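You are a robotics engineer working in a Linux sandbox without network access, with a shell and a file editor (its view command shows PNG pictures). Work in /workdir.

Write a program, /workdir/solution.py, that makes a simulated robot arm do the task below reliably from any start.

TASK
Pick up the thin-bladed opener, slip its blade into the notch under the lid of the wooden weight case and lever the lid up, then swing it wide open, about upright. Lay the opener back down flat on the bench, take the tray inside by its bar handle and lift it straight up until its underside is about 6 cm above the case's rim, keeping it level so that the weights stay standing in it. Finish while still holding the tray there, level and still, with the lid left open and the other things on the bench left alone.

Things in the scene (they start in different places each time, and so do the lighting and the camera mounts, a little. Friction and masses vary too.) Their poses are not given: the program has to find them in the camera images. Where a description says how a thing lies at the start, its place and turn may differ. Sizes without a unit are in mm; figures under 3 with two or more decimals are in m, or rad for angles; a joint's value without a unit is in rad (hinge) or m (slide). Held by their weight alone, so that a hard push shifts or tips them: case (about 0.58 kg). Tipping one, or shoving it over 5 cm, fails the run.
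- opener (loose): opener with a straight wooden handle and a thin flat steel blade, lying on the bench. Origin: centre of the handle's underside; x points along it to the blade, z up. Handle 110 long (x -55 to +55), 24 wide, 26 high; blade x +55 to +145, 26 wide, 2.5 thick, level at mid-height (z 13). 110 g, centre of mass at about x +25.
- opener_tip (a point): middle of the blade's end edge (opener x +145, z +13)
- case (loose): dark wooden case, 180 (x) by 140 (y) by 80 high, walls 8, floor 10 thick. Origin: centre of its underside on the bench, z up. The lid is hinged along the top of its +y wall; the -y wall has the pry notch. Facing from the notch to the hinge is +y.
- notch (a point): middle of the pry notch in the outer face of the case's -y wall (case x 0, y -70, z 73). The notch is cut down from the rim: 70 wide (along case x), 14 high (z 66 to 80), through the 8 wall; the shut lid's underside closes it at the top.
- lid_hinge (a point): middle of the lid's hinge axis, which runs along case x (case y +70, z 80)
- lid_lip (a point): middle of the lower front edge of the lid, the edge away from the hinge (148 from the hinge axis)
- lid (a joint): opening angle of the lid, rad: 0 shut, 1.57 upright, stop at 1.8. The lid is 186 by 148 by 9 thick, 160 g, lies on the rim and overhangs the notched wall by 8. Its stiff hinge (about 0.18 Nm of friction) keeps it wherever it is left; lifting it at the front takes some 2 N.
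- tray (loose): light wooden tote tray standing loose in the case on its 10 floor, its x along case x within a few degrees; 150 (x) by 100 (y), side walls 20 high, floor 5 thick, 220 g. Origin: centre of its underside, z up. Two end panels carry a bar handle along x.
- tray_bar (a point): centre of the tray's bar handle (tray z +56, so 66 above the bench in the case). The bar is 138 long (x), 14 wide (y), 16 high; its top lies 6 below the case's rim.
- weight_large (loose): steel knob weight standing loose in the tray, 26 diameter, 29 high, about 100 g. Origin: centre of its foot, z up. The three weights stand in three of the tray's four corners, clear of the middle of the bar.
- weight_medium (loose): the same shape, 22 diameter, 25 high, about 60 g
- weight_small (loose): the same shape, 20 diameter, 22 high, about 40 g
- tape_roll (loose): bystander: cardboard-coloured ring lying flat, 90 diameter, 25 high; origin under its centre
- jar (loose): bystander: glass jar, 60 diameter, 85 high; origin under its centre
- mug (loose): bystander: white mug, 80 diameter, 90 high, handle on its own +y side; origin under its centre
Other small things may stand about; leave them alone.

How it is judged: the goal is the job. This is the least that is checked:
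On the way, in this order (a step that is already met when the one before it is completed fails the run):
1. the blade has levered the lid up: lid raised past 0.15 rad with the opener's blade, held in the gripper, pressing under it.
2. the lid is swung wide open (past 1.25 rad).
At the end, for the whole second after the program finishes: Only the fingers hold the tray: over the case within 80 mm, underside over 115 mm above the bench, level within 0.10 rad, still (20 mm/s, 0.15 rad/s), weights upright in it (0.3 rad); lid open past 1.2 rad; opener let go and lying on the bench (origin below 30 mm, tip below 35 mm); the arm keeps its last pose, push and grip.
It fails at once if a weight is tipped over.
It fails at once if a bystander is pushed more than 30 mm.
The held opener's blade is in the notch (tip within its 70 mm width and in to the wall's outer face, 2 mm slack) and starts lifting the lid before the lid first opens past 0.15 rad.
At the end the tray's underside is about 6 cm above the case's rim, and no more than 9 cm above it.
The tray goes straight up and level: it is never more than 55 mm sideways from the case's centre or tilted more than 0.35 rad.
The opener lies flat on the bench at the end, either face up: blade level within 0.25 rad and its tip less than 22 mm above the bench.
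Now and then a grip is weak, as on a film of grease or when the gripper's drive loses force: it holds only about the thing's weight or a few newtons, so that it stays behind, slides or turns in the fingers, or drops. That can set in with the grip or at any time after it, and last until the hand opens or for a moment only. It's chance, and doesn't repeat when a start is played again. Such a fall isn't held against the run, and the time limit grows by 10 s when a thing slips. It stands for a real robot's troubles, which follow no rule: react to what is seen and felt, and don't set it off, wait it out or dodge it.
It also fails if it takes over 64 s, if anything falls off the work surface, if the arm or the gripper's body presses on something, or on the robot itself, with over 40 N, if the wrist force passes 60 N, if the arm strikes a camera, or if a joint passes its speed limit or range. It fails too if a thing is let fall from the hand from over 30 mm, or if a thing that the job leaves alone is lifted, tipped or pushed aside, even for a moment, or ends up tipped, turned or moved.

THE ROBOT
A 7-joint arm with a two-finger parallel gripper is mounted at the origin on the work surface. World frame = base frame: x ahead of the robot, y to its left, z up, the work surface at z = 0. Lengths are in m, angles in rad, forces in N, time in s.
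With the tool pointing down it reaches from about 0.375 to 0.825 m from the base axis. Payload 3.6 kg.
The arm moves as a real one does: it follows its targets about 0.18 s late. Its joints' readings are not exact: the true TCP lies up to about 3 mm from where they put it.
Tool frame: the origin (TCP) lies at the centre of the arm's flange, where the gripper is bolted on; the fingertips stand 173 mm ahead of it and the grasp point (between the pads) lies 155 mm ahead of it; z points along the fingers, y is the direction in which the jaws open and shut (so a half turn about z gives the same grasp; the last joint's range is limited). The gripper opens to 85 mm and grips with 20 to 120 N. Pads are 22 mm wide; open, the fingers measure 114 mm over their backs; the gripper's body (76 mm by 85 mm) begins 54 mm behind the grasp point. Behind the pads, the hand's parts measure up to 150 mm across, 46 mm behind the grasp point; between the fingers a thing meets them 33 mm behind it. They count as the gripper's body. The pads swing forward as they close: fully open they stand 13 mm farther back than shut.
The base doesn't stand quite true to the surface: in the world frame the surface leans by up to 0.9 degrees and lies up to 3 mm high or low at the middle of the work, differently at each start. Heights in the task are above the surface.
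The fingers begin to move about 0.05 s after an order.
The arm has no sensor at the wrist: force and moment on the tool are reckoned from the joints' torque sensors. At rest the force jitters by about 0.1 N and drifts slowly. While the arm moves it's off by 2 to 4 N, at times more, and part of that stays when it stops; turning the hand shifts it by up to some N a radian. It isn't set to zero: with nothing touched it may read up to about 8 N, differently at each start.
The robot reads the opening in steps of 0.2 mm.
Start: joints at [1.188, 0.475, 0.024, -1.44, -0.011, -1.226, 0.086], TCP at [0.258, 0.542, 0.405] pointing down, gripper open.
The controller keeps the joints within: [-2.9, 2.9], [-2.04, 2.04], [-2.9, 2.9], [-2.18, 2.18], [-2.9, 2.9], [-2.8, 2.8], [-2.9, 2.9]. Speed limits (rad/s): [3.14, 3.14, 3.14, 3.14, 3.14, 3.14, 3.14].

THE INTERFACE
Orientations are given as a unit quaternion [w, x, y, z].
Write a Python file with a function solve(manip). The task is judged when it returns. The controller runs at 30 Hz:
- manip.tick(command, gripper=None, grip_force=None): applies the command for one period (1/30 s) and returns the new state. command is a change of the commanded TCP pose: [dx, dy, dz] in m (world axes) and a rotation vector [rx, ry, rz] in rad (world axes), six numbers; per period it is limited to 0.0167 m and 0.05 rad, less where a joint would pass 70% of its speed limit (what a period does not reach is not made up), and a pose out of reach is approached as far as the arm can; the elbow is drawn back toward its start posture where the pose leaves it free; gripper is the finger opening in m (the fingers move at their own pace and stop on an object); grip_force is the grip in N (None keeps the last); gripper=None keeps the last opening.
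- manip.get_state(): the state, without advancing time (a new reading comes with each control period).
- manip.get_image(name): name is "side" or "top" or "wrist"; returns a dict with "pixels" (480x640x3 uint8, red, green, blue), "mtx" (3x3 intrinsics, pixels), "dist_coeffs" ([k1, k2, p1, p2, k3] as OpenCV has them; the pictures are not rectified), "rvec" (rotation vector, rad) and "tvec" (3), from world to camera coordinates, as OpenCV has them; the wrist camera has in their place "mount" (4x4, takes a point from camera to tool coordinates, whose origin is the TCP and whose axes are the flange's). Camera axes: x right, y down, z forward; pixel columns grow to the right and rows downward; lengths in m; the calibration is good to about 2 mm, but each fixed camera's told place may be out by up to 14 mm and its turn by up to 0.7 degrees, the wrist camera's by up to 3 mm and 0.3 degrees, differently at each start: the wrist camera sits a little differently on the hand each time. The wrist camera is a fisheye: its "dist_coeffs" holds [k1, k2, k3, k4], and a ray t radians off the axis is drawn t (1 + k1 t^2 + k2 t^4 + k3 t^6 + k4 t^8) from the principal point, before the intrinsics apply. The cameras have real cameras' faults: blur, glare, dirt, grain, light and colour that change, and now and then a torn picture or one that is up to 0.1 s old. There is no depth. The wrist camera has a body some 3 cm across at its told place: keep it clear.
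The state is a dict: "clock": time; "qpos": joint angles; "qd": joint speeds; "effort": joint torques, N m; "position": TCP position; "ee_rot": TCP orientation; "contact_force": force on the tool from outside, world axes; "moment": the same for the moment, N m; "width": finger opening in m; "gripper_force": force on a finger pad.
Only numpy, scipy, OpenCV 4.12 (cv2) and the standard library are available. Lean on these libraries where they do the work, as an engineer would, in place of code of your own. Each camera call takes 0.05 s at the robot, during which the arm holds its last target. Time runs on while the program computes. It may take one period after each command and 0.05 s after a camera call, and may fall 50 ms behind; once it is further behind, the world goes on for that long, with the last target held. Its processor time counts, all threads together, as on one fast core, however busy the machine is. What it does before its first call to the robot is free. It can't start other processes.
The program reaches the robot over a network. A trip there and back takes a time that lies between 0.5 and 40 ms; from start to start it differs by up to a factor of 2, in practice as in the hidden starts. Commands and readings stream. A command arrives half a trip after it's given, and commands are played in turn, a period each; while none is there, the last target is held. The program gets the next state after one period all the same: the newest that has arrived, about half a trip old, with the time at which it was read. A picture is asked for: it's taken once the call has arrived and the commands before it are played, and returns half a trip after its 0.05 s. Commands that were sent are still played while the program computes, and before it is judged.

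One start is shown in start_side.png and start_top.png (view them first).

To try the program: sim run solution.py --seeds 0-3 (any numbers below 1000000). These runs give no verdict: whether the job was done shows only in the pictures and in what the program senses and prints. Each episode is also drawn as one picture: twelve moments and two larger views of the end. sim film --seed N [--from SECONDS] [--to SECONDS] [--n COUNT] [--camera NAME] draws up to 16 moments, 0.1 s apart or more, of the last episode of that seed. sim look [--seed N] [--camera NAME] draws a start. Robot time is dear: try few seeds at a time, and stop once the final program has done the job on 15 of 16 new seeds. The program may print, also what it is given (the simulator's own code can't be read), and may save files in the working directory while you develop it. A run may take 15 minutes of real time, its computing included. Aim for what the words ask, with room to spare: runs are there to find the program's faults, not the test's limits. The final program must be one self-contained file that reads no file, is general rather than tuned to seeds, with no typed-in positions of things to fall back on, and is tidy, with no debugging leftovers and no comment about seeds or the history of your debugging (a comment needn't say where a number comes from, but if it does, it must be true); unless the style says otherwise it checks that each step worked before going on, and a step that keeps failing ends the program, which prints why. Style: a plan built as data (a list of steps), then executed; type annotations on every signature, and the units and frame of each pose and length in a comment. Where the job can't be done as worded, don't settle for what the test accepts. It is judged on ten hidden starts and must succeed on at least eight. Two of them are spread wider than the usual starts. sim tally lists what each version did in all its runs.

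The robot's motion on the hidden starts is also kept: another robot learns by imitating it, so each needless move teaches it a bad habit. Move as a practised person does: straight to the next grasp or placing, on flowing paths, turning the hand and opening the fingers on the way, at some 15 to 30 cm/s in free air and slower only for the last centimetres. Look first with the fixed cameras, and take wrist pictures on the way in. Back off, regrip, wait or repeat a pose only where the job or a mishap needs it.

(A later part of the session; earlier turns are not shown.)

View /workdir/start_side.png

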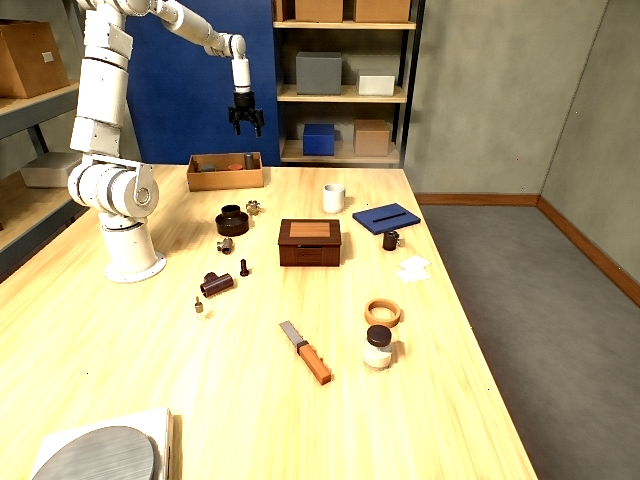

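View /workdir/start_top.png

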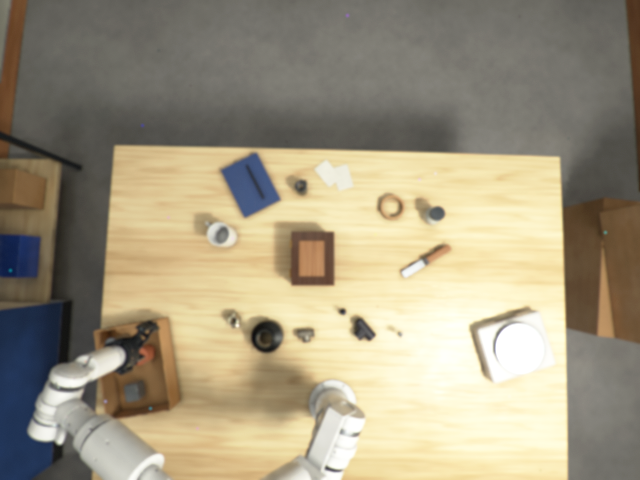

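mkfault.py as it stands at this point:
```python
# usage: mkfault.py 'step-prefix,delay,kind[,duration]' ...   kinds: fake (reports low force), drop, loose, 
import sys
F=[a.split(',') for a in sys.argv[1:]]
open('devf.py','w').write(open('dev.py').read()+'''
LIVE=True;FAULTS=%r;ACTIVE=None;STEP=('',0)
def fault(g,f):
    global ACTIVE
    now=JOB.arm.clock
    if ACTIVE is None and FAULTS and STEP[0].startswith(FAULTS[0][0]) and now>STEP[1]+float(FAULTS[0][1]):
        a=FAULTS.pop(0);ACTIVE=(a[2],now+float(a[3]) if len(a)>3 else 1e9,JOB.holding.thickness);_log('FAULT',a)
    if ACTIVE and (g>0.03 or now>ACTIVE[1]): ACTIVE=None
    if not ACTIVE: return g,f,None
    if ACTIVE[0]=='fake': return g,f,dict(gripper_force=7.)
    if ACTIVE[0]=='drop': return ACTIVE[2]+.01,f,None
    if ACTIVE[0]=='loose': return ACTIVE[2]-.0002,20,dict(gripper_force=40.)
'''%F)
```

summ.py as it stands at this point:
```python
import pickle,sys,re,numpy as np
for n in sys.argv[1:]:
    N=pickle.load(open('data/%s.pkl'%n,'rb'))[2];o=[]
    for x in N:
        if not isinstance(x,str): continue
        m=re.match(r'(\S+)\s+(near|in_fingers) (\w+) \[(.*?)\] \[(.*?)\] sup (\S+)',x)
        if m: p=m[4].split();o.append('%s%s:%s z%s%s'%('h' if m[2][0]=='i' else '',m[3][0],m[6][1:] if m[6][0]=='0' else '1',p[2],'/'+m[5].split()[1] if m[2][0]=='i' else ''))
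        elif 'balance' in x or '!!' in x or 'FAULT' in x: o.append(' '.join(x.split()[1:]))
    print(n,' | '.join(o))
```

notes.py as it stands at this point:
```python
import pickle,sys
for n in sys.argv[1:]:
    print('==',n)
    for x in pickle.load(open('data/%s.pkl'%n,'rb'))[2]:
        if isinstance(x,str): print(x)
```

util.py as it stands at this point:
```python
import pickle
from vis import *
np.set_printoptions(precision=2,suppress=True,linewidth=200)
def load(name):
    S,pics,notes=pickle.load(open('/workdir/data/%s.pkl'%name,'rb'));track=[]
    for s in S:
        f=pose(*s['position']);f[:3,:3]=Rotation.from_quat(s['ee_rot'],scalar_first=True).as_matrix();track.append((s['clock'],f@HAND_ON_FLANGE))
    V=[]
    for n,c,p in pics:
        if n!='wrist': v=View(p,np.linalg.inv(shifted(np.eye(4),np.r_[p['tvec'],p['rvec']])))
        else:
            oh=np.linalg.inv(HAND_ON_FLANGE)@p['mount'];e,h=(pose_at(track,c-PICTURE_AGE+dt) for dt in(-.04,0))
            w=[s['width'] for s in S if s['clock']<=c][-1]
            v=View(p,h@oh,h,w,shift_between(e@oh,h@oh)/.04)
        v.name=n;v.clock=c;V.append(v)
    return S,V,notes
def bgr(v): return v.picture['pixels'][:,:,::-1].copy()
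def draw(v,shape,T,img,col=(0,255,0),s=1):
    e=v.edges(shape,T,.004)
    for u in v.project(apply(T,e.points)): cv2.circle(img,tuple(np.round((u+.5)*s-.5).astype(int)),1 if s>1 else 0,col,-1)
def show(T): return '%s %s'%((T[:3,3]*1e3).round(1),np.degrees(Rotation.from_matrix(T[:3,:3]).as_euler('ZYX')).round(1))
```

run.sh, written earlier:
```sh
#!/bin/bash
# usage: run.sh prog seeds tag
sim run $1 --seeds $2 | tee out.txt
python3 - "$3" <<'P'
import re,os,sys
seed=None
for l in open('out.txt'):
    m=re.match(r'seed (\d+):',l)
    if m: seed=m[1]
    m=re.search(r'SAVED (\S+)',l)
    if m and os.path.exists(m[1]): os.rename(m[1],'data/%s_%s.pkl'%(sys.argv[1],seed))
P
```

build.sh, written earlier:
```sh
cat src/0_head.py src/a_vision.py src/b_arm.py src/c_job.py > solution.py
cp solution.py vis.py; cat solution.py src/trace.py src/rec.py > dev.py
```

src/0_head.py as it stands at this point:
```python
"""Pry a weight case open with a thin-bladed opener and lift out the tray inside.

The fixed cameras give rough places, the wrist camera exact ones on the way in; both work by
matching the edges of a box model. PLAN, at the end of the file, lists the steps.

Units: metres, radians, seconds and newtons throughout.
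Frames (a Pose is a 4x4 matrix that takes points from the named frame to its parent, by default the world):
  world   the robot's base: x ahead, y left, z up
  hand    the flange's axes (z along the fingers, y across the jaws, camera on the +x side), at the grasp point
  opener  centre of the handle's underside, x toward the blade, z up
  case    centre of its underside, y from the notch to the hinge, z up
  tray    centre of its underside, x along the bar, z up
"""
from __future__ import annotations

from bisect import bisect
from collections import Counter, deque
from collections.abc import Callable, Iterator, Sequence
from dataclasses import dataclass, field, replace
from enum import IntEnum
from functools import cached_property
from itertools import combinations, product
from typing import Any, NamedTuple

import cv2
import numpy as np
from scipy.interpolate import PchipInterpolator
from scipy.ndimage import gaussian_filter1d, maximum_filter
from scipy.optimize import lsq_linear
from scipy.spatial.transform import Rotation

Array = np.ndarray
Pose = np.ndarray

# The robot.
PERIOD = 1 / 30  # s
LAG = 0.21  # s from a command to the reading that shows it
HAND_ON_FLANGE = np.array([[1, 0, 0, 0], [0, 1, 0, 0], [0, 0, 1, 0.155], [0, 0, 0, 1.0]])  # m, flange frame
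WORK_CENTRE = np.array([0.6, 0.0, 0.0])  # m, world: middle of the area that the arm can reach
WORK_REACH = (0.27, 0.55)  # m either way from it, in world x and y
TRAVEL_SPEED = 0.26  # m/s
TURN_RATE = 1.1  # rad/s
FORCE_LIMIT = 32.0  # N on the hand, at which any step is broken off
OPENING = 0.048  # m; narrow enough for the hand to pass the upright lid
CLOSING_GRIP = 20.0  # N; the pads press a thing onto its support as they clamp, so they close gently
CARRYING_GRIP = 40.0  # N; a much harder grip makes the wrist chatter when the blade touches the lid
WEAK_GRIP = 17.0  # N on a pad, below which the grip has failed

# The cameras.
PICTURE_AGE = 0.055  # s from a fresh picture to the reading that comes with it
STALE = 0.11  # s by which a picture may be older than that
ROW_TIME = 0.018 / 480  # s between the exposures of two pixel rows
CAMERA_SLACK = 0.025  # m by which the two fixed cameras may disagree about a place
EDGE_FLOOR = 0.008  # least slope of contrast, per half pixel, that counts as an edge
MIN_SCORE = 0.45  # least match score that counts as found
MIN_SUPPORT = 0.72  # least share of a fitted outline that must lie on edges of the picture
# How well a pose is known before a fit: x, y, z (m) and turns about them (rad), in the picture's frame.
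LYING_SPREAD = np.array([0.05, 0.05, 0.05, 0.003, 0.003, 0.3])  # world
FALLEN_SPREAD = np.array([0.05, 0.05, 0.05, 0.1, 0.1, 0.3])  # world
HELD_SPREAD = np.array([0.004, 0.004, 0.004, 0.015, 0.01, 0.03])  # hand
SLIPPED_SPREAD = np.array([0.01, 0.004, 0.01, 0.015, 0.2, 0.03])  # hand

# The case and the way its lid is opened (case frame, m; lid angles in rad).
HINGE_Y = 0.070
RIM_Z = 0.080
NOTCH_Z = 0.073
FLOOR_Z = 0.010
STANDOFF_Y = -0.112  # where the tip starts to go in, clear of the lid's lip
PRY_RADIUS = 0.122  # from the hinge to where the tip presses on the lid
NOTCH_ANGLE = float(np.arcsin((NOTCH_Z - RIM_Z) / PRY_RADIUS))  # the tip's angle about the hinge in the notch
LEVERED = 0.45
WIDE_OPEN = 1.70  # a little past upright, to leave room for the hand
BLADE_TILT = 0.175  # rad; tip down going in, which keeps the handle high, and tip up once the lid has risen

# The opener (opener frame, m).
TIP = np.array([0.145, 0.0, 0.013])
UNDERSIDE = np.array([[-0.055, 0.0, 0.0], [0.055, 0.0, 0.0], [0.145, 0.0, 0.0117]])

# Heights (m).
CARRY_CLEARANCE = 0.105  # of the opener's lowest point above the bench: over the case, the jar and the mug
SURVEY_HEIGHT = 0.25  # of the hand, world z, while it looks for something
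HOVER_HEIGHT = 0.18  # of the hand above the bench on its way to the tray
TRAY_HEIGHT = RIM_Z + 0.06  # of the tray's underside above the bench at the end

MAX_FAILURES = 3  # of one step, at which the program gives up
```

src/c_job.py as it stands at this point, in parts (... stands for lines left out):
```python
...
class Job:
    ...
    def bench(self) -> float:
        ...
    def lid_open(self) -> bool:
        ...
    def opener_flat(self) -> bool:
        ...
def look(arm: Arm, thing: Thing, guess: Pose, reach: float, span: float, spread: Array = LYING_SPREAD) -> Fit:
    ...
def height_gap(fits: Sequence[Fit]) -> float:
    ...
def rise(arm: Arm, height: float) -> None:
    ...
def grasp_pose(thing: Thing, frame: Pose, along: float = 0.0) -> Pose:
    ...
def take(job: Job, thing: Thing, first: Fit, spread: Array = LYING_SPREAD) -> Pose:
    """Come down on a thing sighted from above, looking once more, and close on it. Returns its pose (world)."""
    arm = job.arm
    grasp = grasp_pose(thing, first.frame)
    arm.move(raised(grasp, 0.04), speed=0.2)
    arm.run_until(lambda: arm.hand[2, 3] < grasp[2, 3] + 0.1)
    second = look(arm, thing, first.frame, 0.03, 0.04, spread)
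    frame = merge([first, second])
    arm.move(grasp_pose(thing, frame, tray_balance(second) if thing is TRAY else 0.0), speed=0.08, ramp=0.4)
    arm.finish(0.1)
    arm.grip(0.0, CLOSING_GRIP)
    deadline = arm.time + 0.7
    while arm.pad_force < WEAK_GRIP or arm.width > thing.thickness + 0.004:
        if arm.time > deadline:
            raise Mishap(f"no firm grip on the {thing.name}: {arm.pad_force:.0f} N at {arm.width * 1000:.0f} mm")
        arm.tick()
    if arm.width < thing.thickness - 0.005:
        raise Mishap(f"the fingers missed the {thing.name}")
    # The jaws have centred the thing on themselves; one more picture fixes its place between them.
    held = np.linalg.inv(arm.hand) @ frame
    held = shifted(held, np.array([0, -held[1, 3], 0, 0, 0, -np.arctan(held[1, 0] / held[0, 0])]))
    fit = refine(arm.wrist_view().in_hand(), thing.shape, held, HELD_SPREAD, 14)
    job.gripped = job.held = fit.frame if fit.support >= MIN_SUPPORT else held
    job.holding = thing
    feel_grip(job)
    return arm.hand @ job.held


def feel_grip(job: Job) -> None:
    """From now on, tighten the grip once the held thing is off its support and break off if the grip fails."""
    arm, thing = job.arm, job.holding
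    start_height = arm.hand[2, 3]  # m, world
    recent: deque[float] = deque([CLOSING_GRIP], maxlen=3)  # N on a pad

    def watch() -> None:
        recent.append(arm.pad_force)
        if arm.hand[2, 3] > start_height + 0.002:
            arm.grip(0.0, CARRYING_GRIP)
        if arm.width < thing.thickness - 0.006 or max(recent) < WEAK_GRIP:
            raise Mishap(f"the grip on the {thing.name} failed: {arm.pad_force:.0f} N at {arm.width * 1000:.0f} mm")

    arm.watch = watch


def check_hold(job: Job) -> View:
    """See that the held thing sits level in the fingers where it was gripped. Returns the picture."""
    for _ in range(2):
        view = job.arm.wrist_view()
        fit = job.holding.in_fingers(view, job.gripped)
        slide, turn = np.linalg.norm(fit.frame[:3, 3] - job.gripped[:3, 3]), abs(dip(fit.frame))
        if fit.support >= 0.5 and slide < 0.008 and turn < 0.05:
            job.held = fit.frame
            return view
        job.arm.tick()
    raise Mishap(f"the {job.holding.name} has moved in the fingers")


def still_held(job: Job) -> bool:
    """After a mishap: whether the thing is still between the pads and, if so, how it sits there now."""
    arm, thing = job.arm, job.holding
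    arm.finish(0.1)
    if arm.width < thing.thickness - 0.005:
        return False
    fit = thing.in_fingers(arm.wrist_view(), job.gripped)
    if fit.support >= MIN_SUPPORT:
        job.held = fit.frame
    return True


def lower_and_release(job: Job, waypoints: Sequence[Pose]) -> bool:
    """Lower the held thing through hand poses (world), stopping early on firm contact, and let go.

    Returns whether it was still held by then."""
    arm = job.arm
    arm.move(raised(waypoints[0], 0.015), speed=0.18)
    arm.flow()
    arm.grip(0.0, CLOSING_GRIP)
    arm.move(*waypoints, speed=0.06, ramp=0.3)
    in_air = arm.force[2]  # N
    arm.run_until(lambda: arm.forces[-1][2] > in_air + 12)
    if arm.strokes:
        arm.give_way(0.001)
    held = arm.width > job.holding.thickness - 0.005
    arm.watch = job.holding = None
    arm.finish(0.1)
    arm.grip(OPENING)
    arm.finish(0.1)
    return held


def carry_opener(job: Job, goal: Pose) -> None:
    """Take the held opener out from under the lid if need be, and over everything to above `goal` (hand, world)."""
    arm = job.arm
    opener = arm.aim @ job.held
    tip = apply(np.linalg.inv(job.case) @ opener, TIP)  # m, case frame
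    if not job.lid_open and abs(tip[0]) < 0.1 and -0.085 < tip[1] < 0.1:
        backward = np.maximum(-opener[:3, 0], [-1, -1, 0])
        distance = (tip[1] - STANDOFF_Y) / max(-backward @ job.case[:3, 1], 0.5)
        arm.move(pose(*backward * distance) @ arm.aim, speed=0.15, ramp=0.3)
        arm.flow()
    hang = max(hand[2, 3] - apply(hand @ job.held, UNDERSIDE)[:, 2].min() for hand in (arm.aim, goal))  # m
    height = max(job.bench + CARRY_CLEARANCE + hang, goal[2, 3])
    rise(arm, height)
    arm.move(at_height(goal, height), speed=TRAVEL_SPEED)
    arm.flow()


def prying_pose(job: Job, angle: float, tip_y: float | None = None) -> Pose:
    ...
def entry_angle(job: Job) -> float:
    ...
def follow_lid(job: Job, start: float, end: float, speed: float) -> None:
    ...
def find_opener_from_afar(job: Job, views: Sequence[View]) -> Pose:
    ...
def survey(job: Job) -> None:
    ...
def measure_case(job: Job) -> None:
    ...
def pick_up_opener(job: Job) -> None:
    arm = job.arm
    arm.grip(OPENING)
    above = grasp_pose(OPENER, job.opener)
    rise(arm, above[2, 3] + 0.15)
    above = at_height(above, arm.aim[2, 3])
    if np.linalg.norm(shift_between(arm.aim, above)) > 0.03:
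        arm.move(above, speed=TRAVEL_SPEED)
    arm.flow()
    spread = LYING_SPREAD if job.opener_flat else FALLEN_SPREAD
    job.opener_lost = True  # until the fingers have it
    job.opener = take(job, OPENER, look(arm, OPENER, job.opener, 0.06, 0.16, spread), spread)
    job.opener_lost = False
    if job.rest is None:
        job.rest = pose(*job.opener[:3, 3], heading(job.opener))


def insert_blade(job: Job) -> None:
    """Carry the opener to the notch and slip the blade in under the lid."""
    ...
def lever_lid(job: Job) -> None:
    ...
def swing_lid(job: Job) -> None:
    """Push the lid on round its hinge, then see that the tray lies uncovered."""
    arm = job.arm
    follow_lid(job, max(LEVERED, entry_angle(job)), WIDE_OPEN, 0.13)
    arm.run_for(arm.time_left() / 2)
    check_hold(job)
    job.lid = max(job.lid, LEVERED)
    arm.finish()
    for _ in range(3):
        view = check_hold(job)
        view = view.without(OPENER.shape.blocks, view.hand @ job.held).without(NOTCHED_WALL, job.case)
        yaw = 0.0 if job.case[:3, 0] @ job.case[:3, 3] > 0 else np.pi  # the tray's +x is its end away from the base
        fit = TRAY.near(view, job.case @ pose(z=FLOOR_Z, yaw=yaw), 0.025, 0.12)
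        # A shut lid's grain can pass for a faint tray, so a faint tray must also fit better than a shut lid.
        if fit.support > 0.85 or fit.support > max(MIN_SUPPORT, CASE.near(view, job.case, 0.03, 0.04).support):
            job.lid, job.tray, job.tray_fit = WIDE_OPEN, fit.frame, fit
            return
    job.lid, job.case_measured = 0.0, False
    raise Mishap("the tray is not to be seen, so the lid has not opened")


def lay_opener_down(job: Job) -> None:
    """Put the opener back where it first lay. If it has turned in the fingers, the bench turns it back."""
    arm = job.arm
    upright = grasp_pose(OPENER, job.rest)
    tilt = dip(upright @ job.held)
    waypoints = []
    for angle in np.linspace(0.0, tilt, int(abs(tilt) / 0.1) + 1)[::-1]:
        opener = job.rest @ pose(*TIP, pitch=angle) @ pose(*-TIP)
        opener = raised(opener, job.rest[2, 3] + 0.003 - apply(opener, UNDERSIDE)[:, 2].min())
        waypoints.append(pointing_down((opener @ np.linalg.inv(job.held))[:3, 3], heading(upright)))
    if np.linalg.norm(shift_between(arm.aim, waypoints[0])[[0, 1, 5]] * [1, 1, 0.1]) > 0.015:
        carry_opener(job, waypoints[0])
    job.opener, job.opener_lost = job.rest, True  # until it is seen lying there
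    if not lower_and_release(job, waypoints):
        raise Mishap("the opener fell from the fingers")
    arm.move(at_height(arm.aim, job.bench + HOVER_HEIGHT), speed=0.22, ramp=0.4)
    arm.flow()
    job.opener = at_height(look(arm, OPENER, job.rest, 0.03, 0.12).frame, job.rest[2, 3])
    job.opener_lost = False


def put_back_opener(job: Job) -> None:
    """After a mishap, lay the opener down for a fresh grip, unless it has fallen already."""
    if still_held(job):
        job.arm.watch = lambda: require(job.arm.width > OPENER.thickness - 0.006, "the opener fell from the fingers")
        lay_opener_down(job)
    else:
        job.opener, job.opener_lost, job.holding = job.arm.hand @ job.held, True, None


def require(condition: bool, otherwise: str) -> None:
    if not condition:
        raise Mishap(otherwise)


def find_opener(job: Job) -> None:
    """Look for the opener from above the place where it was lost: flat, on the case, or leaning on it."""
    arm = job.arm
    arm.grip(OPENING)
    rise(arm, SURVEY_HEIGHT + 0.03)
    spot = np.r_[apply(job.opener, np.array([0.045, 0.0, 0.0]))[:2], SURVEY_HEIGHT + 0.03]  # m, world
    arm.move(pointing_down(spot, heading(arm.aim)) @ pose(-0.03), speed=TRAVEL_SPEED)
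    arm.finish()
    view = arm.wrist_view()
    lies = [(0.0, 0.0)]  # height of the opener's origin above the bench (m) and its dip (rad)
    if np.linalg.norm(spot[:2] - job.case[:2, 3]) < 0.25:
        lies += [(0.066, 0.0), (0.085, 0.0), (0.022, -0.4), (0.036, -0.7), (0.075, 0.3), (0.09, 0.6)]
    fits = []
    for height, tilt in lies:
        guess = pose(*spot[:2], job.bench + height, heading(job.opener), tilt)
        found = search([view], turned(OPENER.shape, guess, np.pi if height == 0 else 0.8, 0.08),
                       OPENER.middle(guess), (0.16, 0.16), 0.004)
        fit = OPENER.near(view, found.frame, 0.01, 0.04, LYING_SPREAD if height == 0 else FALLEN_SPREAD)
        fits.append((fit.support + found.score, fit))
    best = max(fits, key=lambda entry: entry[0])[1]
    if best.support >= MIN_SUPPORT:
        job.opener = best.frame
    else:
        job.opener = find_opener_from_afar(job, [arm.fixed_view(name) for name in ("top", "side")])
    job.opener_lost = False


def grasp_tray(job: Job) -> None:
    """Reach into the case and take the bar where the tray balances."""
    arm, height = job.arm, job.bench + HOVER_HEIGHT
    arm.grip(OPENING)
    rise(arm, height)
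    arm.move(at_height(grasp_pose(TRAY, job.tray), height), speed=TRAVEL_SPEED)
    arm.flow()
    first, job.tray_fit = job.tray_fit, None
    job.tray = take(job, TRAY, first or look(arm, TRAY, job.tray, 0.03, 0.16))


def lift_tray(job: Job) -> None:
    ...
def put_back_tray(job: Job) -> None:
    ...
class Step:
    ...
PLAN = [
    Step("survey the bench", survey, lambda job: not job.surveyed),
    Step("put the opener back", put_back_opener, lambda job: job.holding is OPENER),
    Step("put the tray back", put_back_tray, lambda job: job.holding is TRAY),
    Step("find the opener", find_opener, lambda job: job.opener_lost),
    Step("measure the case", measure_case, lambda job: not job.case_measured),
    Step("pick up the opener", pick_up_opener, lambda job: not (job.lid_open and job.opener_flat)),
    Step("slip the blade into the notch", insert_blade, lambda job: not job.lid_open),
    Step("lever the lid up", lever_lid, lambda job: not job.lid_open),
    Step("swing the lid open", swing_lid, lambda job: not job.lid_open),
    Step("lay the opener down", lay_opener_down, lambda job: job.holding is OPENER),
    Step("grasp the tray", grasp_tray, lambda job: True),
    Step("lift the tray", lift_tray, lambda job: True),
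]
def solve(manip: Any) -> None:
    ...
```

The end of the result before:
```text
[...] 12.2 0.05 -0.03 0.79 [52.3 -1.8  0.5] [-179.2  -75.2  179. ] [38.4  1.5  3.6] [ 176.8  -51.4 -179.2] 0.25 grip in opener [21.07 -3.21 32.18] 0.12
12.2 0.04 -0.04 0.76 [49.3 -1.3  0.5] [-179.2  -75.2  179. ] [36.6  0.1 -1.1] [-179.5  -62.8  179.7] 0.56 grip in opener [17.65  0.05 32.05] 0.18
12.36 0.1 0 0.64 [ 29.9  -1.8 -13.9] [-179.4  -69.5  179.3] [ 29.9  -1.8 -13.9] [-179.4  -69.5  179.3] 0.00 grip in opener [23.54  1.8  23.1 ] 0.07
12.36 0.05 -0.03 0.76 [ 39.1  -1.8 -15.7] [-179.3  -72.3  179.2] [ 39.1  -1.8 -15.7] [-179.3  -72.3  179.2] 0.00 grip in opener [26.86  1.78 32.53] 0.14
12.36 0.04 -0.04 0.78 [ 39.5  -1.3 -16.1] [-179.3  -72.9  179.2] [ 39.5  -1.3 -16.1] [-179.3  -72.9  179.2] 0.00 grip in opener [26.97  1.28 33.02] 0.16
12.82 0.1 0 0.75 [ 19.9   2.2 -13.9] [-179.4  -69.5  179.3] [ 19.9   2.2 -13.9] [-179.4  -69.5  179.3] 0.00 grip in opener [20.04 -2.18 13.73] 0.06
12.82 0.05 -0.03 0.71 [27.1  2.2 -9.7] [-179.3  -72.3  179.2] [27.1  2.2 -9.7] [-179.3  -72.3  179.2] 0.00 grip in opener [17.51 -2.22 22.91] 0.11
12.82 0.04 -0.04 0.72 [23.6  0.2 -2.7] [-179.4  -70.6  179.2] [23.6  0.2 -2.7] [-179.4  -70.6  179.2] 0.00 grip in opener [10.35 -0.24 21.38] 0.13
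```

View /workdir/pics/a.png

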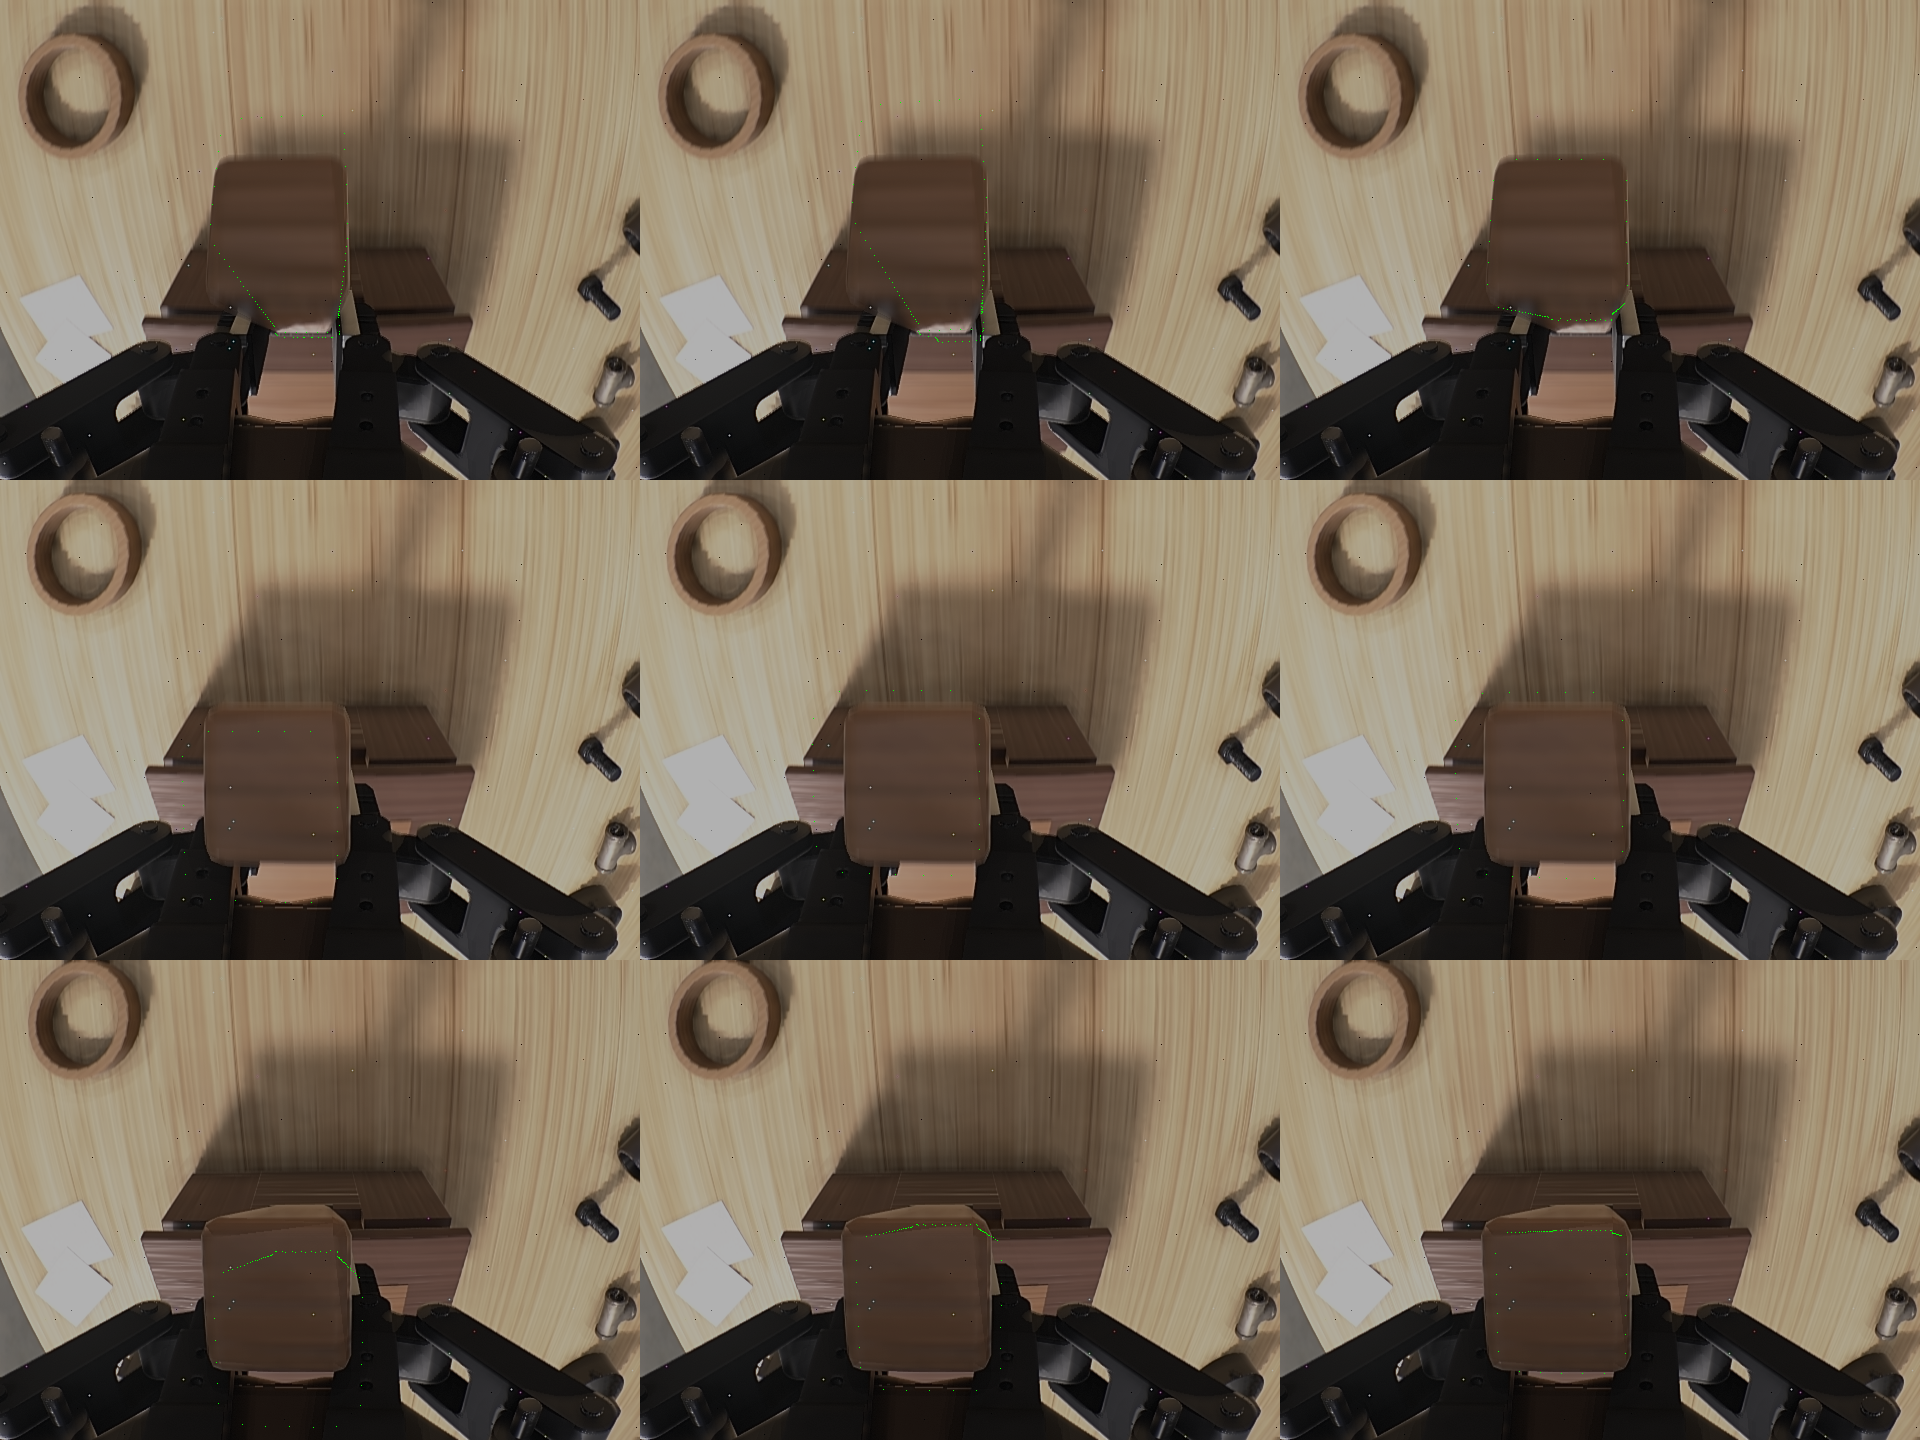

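```bash
cd /workdir; python3 - <<'E'
def rep(a,b):
    global s
    assert a in s,a
    s=s.replace(a,b)
s=open('src/0_head.py').read()
rep("\n# Heights (m).","STEEP_HANG = 1.15  # rad of tip-down turn in the fingers, about where the handle's end fills the camera's view\n\n# Heights (m).")
open('src/0_head.py','w').write(s)
s=open('src/c_job.py').read()
i=s.index("    if arm.width < thing.thickness - 0.005:\n        return False");j=s.index("def lower_and_release")
s=s[:i]+'''    if not jaws_filled(job):
        return False
    fit = thing.in_fingers(arm.wrist_view(), job.gripped)
    if fit.support >= MIN_SUPPORT:
        job.held = fit.frame
    elif arm.pad_force < 0.5 and fit.support < 0.5:
        return False
    elif thing is OPENER:
        job.held = pose(pitch=STEEP_HANG) @ job.gripped
    return True


'''+s[j:]
rep('''def feel_grip(''','''def jaws_filled(job: Job) -> bool:
    """Whether the finger opening still matches the held thing."""
    return abs(job.arm.width - job.holding.thickness) < 0.005


def feel_grip(''')
rep('''        if arm.width < thing.thickness - 0.006 or max(recent) < WEAK_GRIP:
            raise Mishap(f"the grip on the {thing.name} failed: {arm.pad_force:.0f} N at {arm.width * 1000:.0f} mm")''','''        require(jaws_filled(job) and max(recent) >= WEAK_GRIP,
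                f"the grip on the {thing.name} failed: {arm.pad_force:.0f} N at {arm.width * 1000:.0f} mm")''')
rep("held = arm.width > job.holding.thickness - 0.005","held = jaws_filled(job)")
rep("in_air + 12","in_air + 15")
rep('require(job.arm.width > OPENER.thickness - 0.006, "the','require(jaws_filled(job), "the')
rep('''def require(condition: bool, otherwise: str) -> None:
    if not condition:
        raise Mishap(otherwise)


''','')
rep("def look(",'''def require(condition: bool, otherwise: str) -> None:
    if not condition:
        raise Mishap(otherwise)


def look(''')
rep("[-1, -1, 0])","[-1.0, -1.0, 0.15])  # along the blade, and never downward")
rep("    waypoints = []\n","    pivot = UNDERSIDE[-1 if tilt > 0 else 0]  # the end that touches down first\n    waypoints = []\n")
rep("pose(*TIP, pitch=angle) @ pose(*-TIP)","pose(*pivot, pitch=angle) @ pose(*-pivot)")
rep("""heading(job.opener))


def insert""","""heading(job.opener))
    require(job.lid_open or abs(dip(job.held)) < MAX_TURN, "the opener was not lying level")


def insert""")
rep("slide < 0.008 and turn < 0.05","slide < MAX_SLIDE and turn < MAX_TURN")
rep('''    arm.run_for(arm.time_left() / 2)
    check_hold(job)
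    job.lid = max(job.lid, LEVERED)
''','''    for pictures_left in (3, 2):
        arm.run_for(arm.time_left() / pictures_left)
        check_hold(job)
        job.lid = max(job.lid, LEVERED)
''')
i=s.index("def find_opener(");j=s.index("def grasp_tray")
s=s[:i]+'''def search_below(job: Job) -> Fit:
    """The likeliest opener in one wrist picture from above job.opener: flat, on the case, or leaning on it."""
    arm = job.arm
    spot = np.r_[apply(job.opener, np.array([0.045, 0.0, 0.0]))[:2], SEARCH_HEIGHT]  # m, world
    arm.move(pointing_down(spot, heading(arm.aim)) @ pose(-0.04), speed=TRAVEL_SPEED)
    arm.finish()
    view = arm.wrist_view()
    lies = [(0.0, 0.0)]  # height of the opener's origin above the bench (m), and its dip (rad)
    if np.linalg.norm(spot[:2] - job.case[:2, 3]) < 0.4:
        lies += [(0.068, 0.0), (0.087, 0.0), (0.02, -0.38), (0.032, -0.62), (0.043, -0.9), (0.075, 0.3), (0.09, 0.6)]
    rated = []
    for height, tilt in lies:
        guess = pose(*spot[:2], job.bench + height, pitch=tilt)
        found = search([view], turned(OPENER.shape, guess, np.pi, 0.09), OPENER.middle(guess), (0.18, 0.18), 0.005)
        fit = OPENER.near(view, found.frame, 0.01, 0.04, LYING_SPREAD if height == 0 else FALLEN_SPREAD)
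        rated.append((fit.support + found.score, fit))
    return max(rated, key=lambda entry: entry[0])[1]


def find_opener(job: Job) -> None:
    """Look for the opener from above the place where it was lost, then from above the best candidate."""
    job.arm.grip(OPENING)
    rise(job.arm, SEARCH_HEIGHT)
    for needed in (0.85, MIN_SUPPORT):
        fit = search_below(job)
        if fit.support >= needed:
            job.opener, job.opener_lost = fit.frame, False
            return
        if fit.support < 0.55:
            break
        job.opener = fit.frame
    job.opener = find_opener_from_afar(job, [job.arm.fixed_view(name) for name in ("top", "side")])
    job.opener_lost = False


'''+s[j:]
open('src/c_job.py','w').write(s)
s=open('src/0_head.py').read()
rep("SURVEY_HEIGHT = 0.25  # of the hand, world z, while it looks for something","SURVEY_HEIGHT = 0.25  # of the hand, world z, on its way over the case\nSEARCH_HEIGHT = 0.29  # of the hand, world z, while it looks for a fallen opener: above the open lid")
rep("\n# The cameras.","MAX_SLIDE = 0.008  # m, and\nMAX_TURN = 0.05  # rad, that a thing may move in the fingers before it is gripped afresh\n\n# The cameras.")
open('src/0_head.py','w').write(s)
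E
sh build.sh; q(){ grep -v 'SAVED\|printed:'; }; python3 mkfault.py 'slip,2.5,loose' 'lift,0.6,drop,0.3'; ./run.sh devf.py 2 g | q;  python3 mkfault.py 'lever,0.6,loose'; ./run.sh devf.py 3 g | q; python3 mkfault.py 'swing,0.9,drop,0.3'; ./run.sh devf.py 10 g | q; python3 summ.py g_2 g_3 g_10
```

```text
seed 2: ran (38.13 s, 0.49 s of it while the program computed)
  peaks (forces smoothed over 0.04 s; joint_speed as a share of its limit): {'wrist_N': 15.66, 'joint_speed': 0.42}
    Trouble in 'lever the lid up': the opener has moved in the fingers.
    Trouble in 'lift the tray': the grip on the tray failed: 0 N at 24 mm.
    Done: the lid is open, the opener laid down and the tray held above the case.
    BUZZ 0.11 
seed 2 drawn, picture: /workdir/pics/film_41_2.png
1 run
seed 3: ran (23.8 s, 0.25 s of it while the program computed)
  peaks (forces smoothed over 0.04 s; joint_speed as a share of its limit): {'wrist_N': 11.18, 'joint_speed': 0.36}
    Done: the lid is open, the opener laid down and the tray held above the case.
    BUZZ 0.17 
seed 3 drawn, picture: /workdir/pics/film_42_3.png
1 run
seed 10: ran (48.53 s, 0.76 s of it while the program computed)
  peaks (forces smoothed over 0.04 s; joint_speed as a share of its limit): {'wrist_N': 21.34, 'joint_speed': 0.41}
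    Trouble in 'slip the blade into the notch': the grip on the opener failed: 10 N at 24 mm.
    Trouble in 'swing the lid open': the grip on the opener failed: 0 N at 32 mm.
    Trouble in 'pick up the opener': the opener was not lying level.
    Done: the lid is open, the opener laid down and the tray held above the case.
    BUZZ 0.88 14.13:0.8 25.10:0.6 32.52:0.9
seed 10 drawn, picture: /workdir/pics/film_43_10.png
1 run
g_2 c:.99 z-1.6 | c:1 z-1.5 | o:1 z-5.5 | o:.91 z-4.9 | ho:1 z29.5/-0.6 | FAULT ['slip', '2.5', 'loose'] | ho:1 z23.7/-12.6 | ho:1 z19.4/-19.9 | !! the opener has moved in the fingers | ho:.98 z12.5/-32.3 | o:.92 z-7.1 | o:.95 z-8.3 | o:.92 z-5.4 | ho:1 z31.7/-0.6 | ho:.95 z31.9/-0.8 | ho:1 z31.8/-0.7 | ho:1 z32.2/-0.8 | ho:.86 z32.2/-0.6 | t:.86 z9.5 | o:.92 z-7.4 | t:.98 z9.5 | balance 13.4 | FAULT ['lift', '0.6', 'drop', '0.3'] | ht:.85 z57.4/-0.1 | !! the grip on the tray failed: 0 N at 24 mm | t:.88 z10.1 | t:.91 z9.4 | balance 13.4 | ht:.91 z60.8/-0.3 | ht:.99 z61.4/0.2
g_3 c:.99 z-2.6 | c:1 z-1.9 | o:1 z-7.1 | o:.96 z-5.4 | ho:1 z28.2/-0.8 | ho:1 z28.2/-0.7 | ho:1 z28.5/-0.8 | ho:1 z28.6/-0.7 | ho:1 z28.8/-0.6 | t:.91 z9. | o:.95 z-6.1 | t:.99 z9.1 | balance -4.5 | ht:.92 z58.1/1.2 | ht:.95 z58.8/1.
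g_10 c:1 z-0.6 | c:1 z-0.2 | o:1 z-3.7 | o:.96 z-4. | !! the grip on the opener failed: 10 N at 24 mm | ho:1 z34.2/-0.3 | o:.96 z-2.7 | o:.97 z-4.4 | o:.94 z-3.3 | ho:1 z32.1/-0.3 | ho:1 z31.9/-0.4 | ho:1 z32./-0.4 | FAULT ['swing', '0.9', 'drop', '0.3'] | !! the grip on the opener failed: 0 N at 32 mm | o:.87 z40.9 | o:.96 z28.5 | o:.97 z26.1 | o:.99 z20.2 | o:.99 z20.4 | o:.99 z20.4 | o:.91 z78.5 | o:.93 z89.7 | o:1 z19.6 | o:1 z10.7 | !! the opener was not lying level | ho:1 z39.8/23. | o:.96 z-4.5 | o:.96 z-4.5 | o:.96 z-5.3 | ho:1 z30.5/0.4 | ho:1 z30.4/0.4 | ho:1 z30.5/0.4 | ho:1 z30.5/0.4 | ho:1 z30.6/0.5 | t:.97 z10.8 | o:.95 z-4.8 | t:.93 z10.5 | balance -4.5 | ht:.91 z58./-0.5 | ht:.87 z58.6/-0.5
```

```bash
cd /workdir; python3 notes.py g_10 | sed -n 6,62p | cut -c1-100; python3 - <<'E'
from util import *
S,V,n=load('g_10')
for t in(14.13,25.1,32.52):
    for x in S:
        if abs(x['clock']-t)<.11: print('%.2f'%x['clock'],x['qd'],x['contact_force'],'%.1f %.1f'%(x['width']*1e3,x['gripper_force']),x['position'])
    print()
E
```

View /workdir/pics/film_43_10.png

View /workdir/pics/film_41_2.png

```text
3.21 pick up the opener
4.14     near opener [ 536.  -311.8   -3.7] [158.7  -0.    0. ] sup 1.00
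5.38     near opener [ 534.7 -312.4   -4. ] [158.6  -0.   -0. ] sup 0.96
6.77 slip the blade into the notch
8.37 !! the grip on the opener failed: 10 N at 24 mm
8.37 put the opener back
8.79     in_fingers opener [23.1 -1.8 34.2] [180.   -0.3 179.9] sup 1.00
11.92     near opener [ 539.7 -306.8   -2.7] [158.8  -0.   -0. ] sup 0.96
11.92 pick up the opener
12.01     near opener [ 539.9 -306.5   -4.4] [158.9  -0.   -0. ] sup 0.97
12.87     near opener [ 539.8 -306.6   -3.3] [158.9  -0.   -0. ] sup 0.94
14.26 slip the blade into the notch
16.25     in_fingers opener [27.  -1.7 32.1] [-179.9   -0.3  179.9] sup 1.00
17.88 lever the lid up
18.58     in_fingers opener [27.  -1.7 31.9] [-179.9   -0.4  179.9] sup 1.00
18.58 swing the lid open
19.21     in_fingers opener [27.1 -1.7 32. ] [-179.9   -0.4  179.9] sup 1.00
19.51 FAULT ['swing', '0.9', 'drop', '0.3']
19.68 !! the grip on the opener failed: 0 N at 32 mm
19.68 put the opener back
19.98 find the opener
21.47     near opener [ 430.9 -122.    40.9] [67.7 -0.  -0. ] sup 0.87
21.47     near opener [ 426.9 -133.1   28.5] [ 68.  -10.7   0.7] sup 0.96
21.47     near opener [ 427.2 -132.2   26.1] [ 68.1 -12.7   1.2] sup 0.97
21.47     near opener [ 429.8 -125.9   20.2] [ 68.4 -22.4   1.8] sup 0.99
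21.47     near opener [ 430.8 -123.3   20.4] [ 68.5 -25.8   1.6] sup 0.99
21.47     near opener [ 431.7 -121.2   20.4] [ 68.6 -28.5   1.5] sup 0.99
21.47     near opener [ 429.  -127.    78.5] [67.  22.8 -5.2] sup 0.91
21.47     near opener [ 429.4 -126.3   89.7] [66.9 25.  -7.4] sup 0.93
21.47 pick up the opener
22.53     near opener [ 430.4 -124.5   19.6] [ 68.4 -23.    2.3] sup 1.00
23.80     near opener [ 429.6 -127.3   10.7] [ 68.2 -23.4   1.5] sup 1.00
25.19 !! the opener was not lying level
25.19 put the opener back
25.58     in_fingers opener [16.2 -0.9 39.8] [ 180.    23.  -178.3] sup 1.00
30.88     near opener [ 536.9 -307.5   -4.5] [159.  -0.  -0.] sup 0.96
30.88 pick up the opener
30.97     near opener [ 537.1 -307.3   -4.5] [159.1  -0.   -0. ] sup 0.96
31.06     near opener [ 537.1 -307.1   -5.3] [159.  -0.  -0.] sup 0.96
32.65 slip the blade into the notch
34.61     in_fingers opener [22.7 -1.8 30.5] [-179.8    0.4  179.9] sup 1.00
35.61 lever the lid up
35.91     in_fingers opener [22.7 -1.7 30.4] [-179.9    0.4  179.8] sup 1.00
35.91 swing the lid open
36.54     in_fingers opener [22.7 -1.7 30.5] [-179.8    0.4  179.9] sup 1.00
37.17     in_fingers opener [22.6 -1.8 30.5] [-179.8    0.4  179.9] sup 1.00
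38.02     in_fingers opener [22.7 -1.8 30.6] [-180.     0.5  179.9] sup 1.00
38.02     near tray [476.3  18.8  10.8] [-11.9   0.1   0.3] sup 0.97
38.02 lay the opener down
41.55     near opener [ 539.2 -308.4   -4.8] [158.4  -0.   -0. ] sup 0.95
41.55 grasp the tray
43.42     near tray [470.5  18.   10.5] [-11.6   0.3   0.1] sup 0.93
43.42     balance -4.5
44.88 lift the tray
45.70     in_fingers tray [ 4.7 -2.4 58. ] [   0.1   -0.5 -178.8] sup 0.91
47.09     in_fingers tray [ 4.6 -2.6 58.6] [   0.    -0.5 -178.7] sup 0.87
14.03 [ 0.  0. -0. -0.  0.  0. -0.] [3.06 2.96 3.27] 38.4 0.0 [ 0.52 -0.3   0.18]
14.07 [ 0.  0. -0. -0.  0.  0. -0.] [2.66 2.85 3.11] 33.5 0.0 [ 0.52 -0.3   0.18]
14.10 [ 0.01  0.   -0.01 -0.   -0.08 -0.01  0.09] [3.   3.49 4.41] 28.5 1.6 [ 0.52 -0.3   0.18]
14.13 [-0.   -0.01  0.    0.02 -0.03 -0.07  0.77] [ 3.85  5.1  16.54] 23.7 13.5 [ 0.52 -0.3   0.18]
14.17 [ 0.    0.01 -0.    0.03  0.   -0.05 -0.  ] [2.44 4.07 8.17] 23.5 21.4 [ 0.52 -0.3   0.18]

25.00 [-0.    0.    0.   -0.    0.    0.01 -0.  ] [2.66 2.43 2.49] 38.4 0.0 [ 0.44 -0.11  0.21]
25.03 [-0.    0.    0.   -0.    0.    0.01 -0.  ] [3.18 2.05 3.14] 33.5 0.0 [ 0.44 -0.11  0.21]
25.07 [ 0.    0.    0.   -0.   -0.   -0.01 -0.02] [3.23 2.59 2.66] 28.5 0.2 [ 0.44 -0.11  0.21]
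25.10 [-0.   -0.   -0.01  0.01  0.02 -0.   -0.48] [2.47 1.92 6.13] 23.7 19.5 [ 0.44 -0.11  0.21]
25.19 [-0. -0. -0.  0. -0. -0. -0.] [2.97 3.17 2.98] 23.7 23.2 [ 0.44 -0.11  0.21]

32.42 [ 0.01  0.02 -0.02 -0.    0.02  0.01 -0.01] [-0.3   3.28  0.97] 38.4 0.0 [ 0.51 -0.3   0.18]
32.46 [ 0.01  0.01 -0.02  0.    0.02  0.01 -0.01] [-0.53  3.65  1.12] 33.5 0.0 [ 0.51 -0.3   0.18]
32.49 [ 0.01  0.01 -0.02  0.    0.04  0.01  0.  ] [0.26 3.18 1.8 ] 28.5 0.0 [ 0.51 -0.3   0.18]
32.52 [ 0.   -0.   -0.01  0.03 -0.02 -0.05  0.87] [ 0.1   6.24 18.57] 23.7 14.6 [ 0.51 -0.3   0.18]
32.56 [ 0.01  0.01 -0.02  0.03  0.02 -0.03 -0.01] [-0.24  4.13  9.68] 23.5 21.0 [ 0.51 -0.3   0.18]
```

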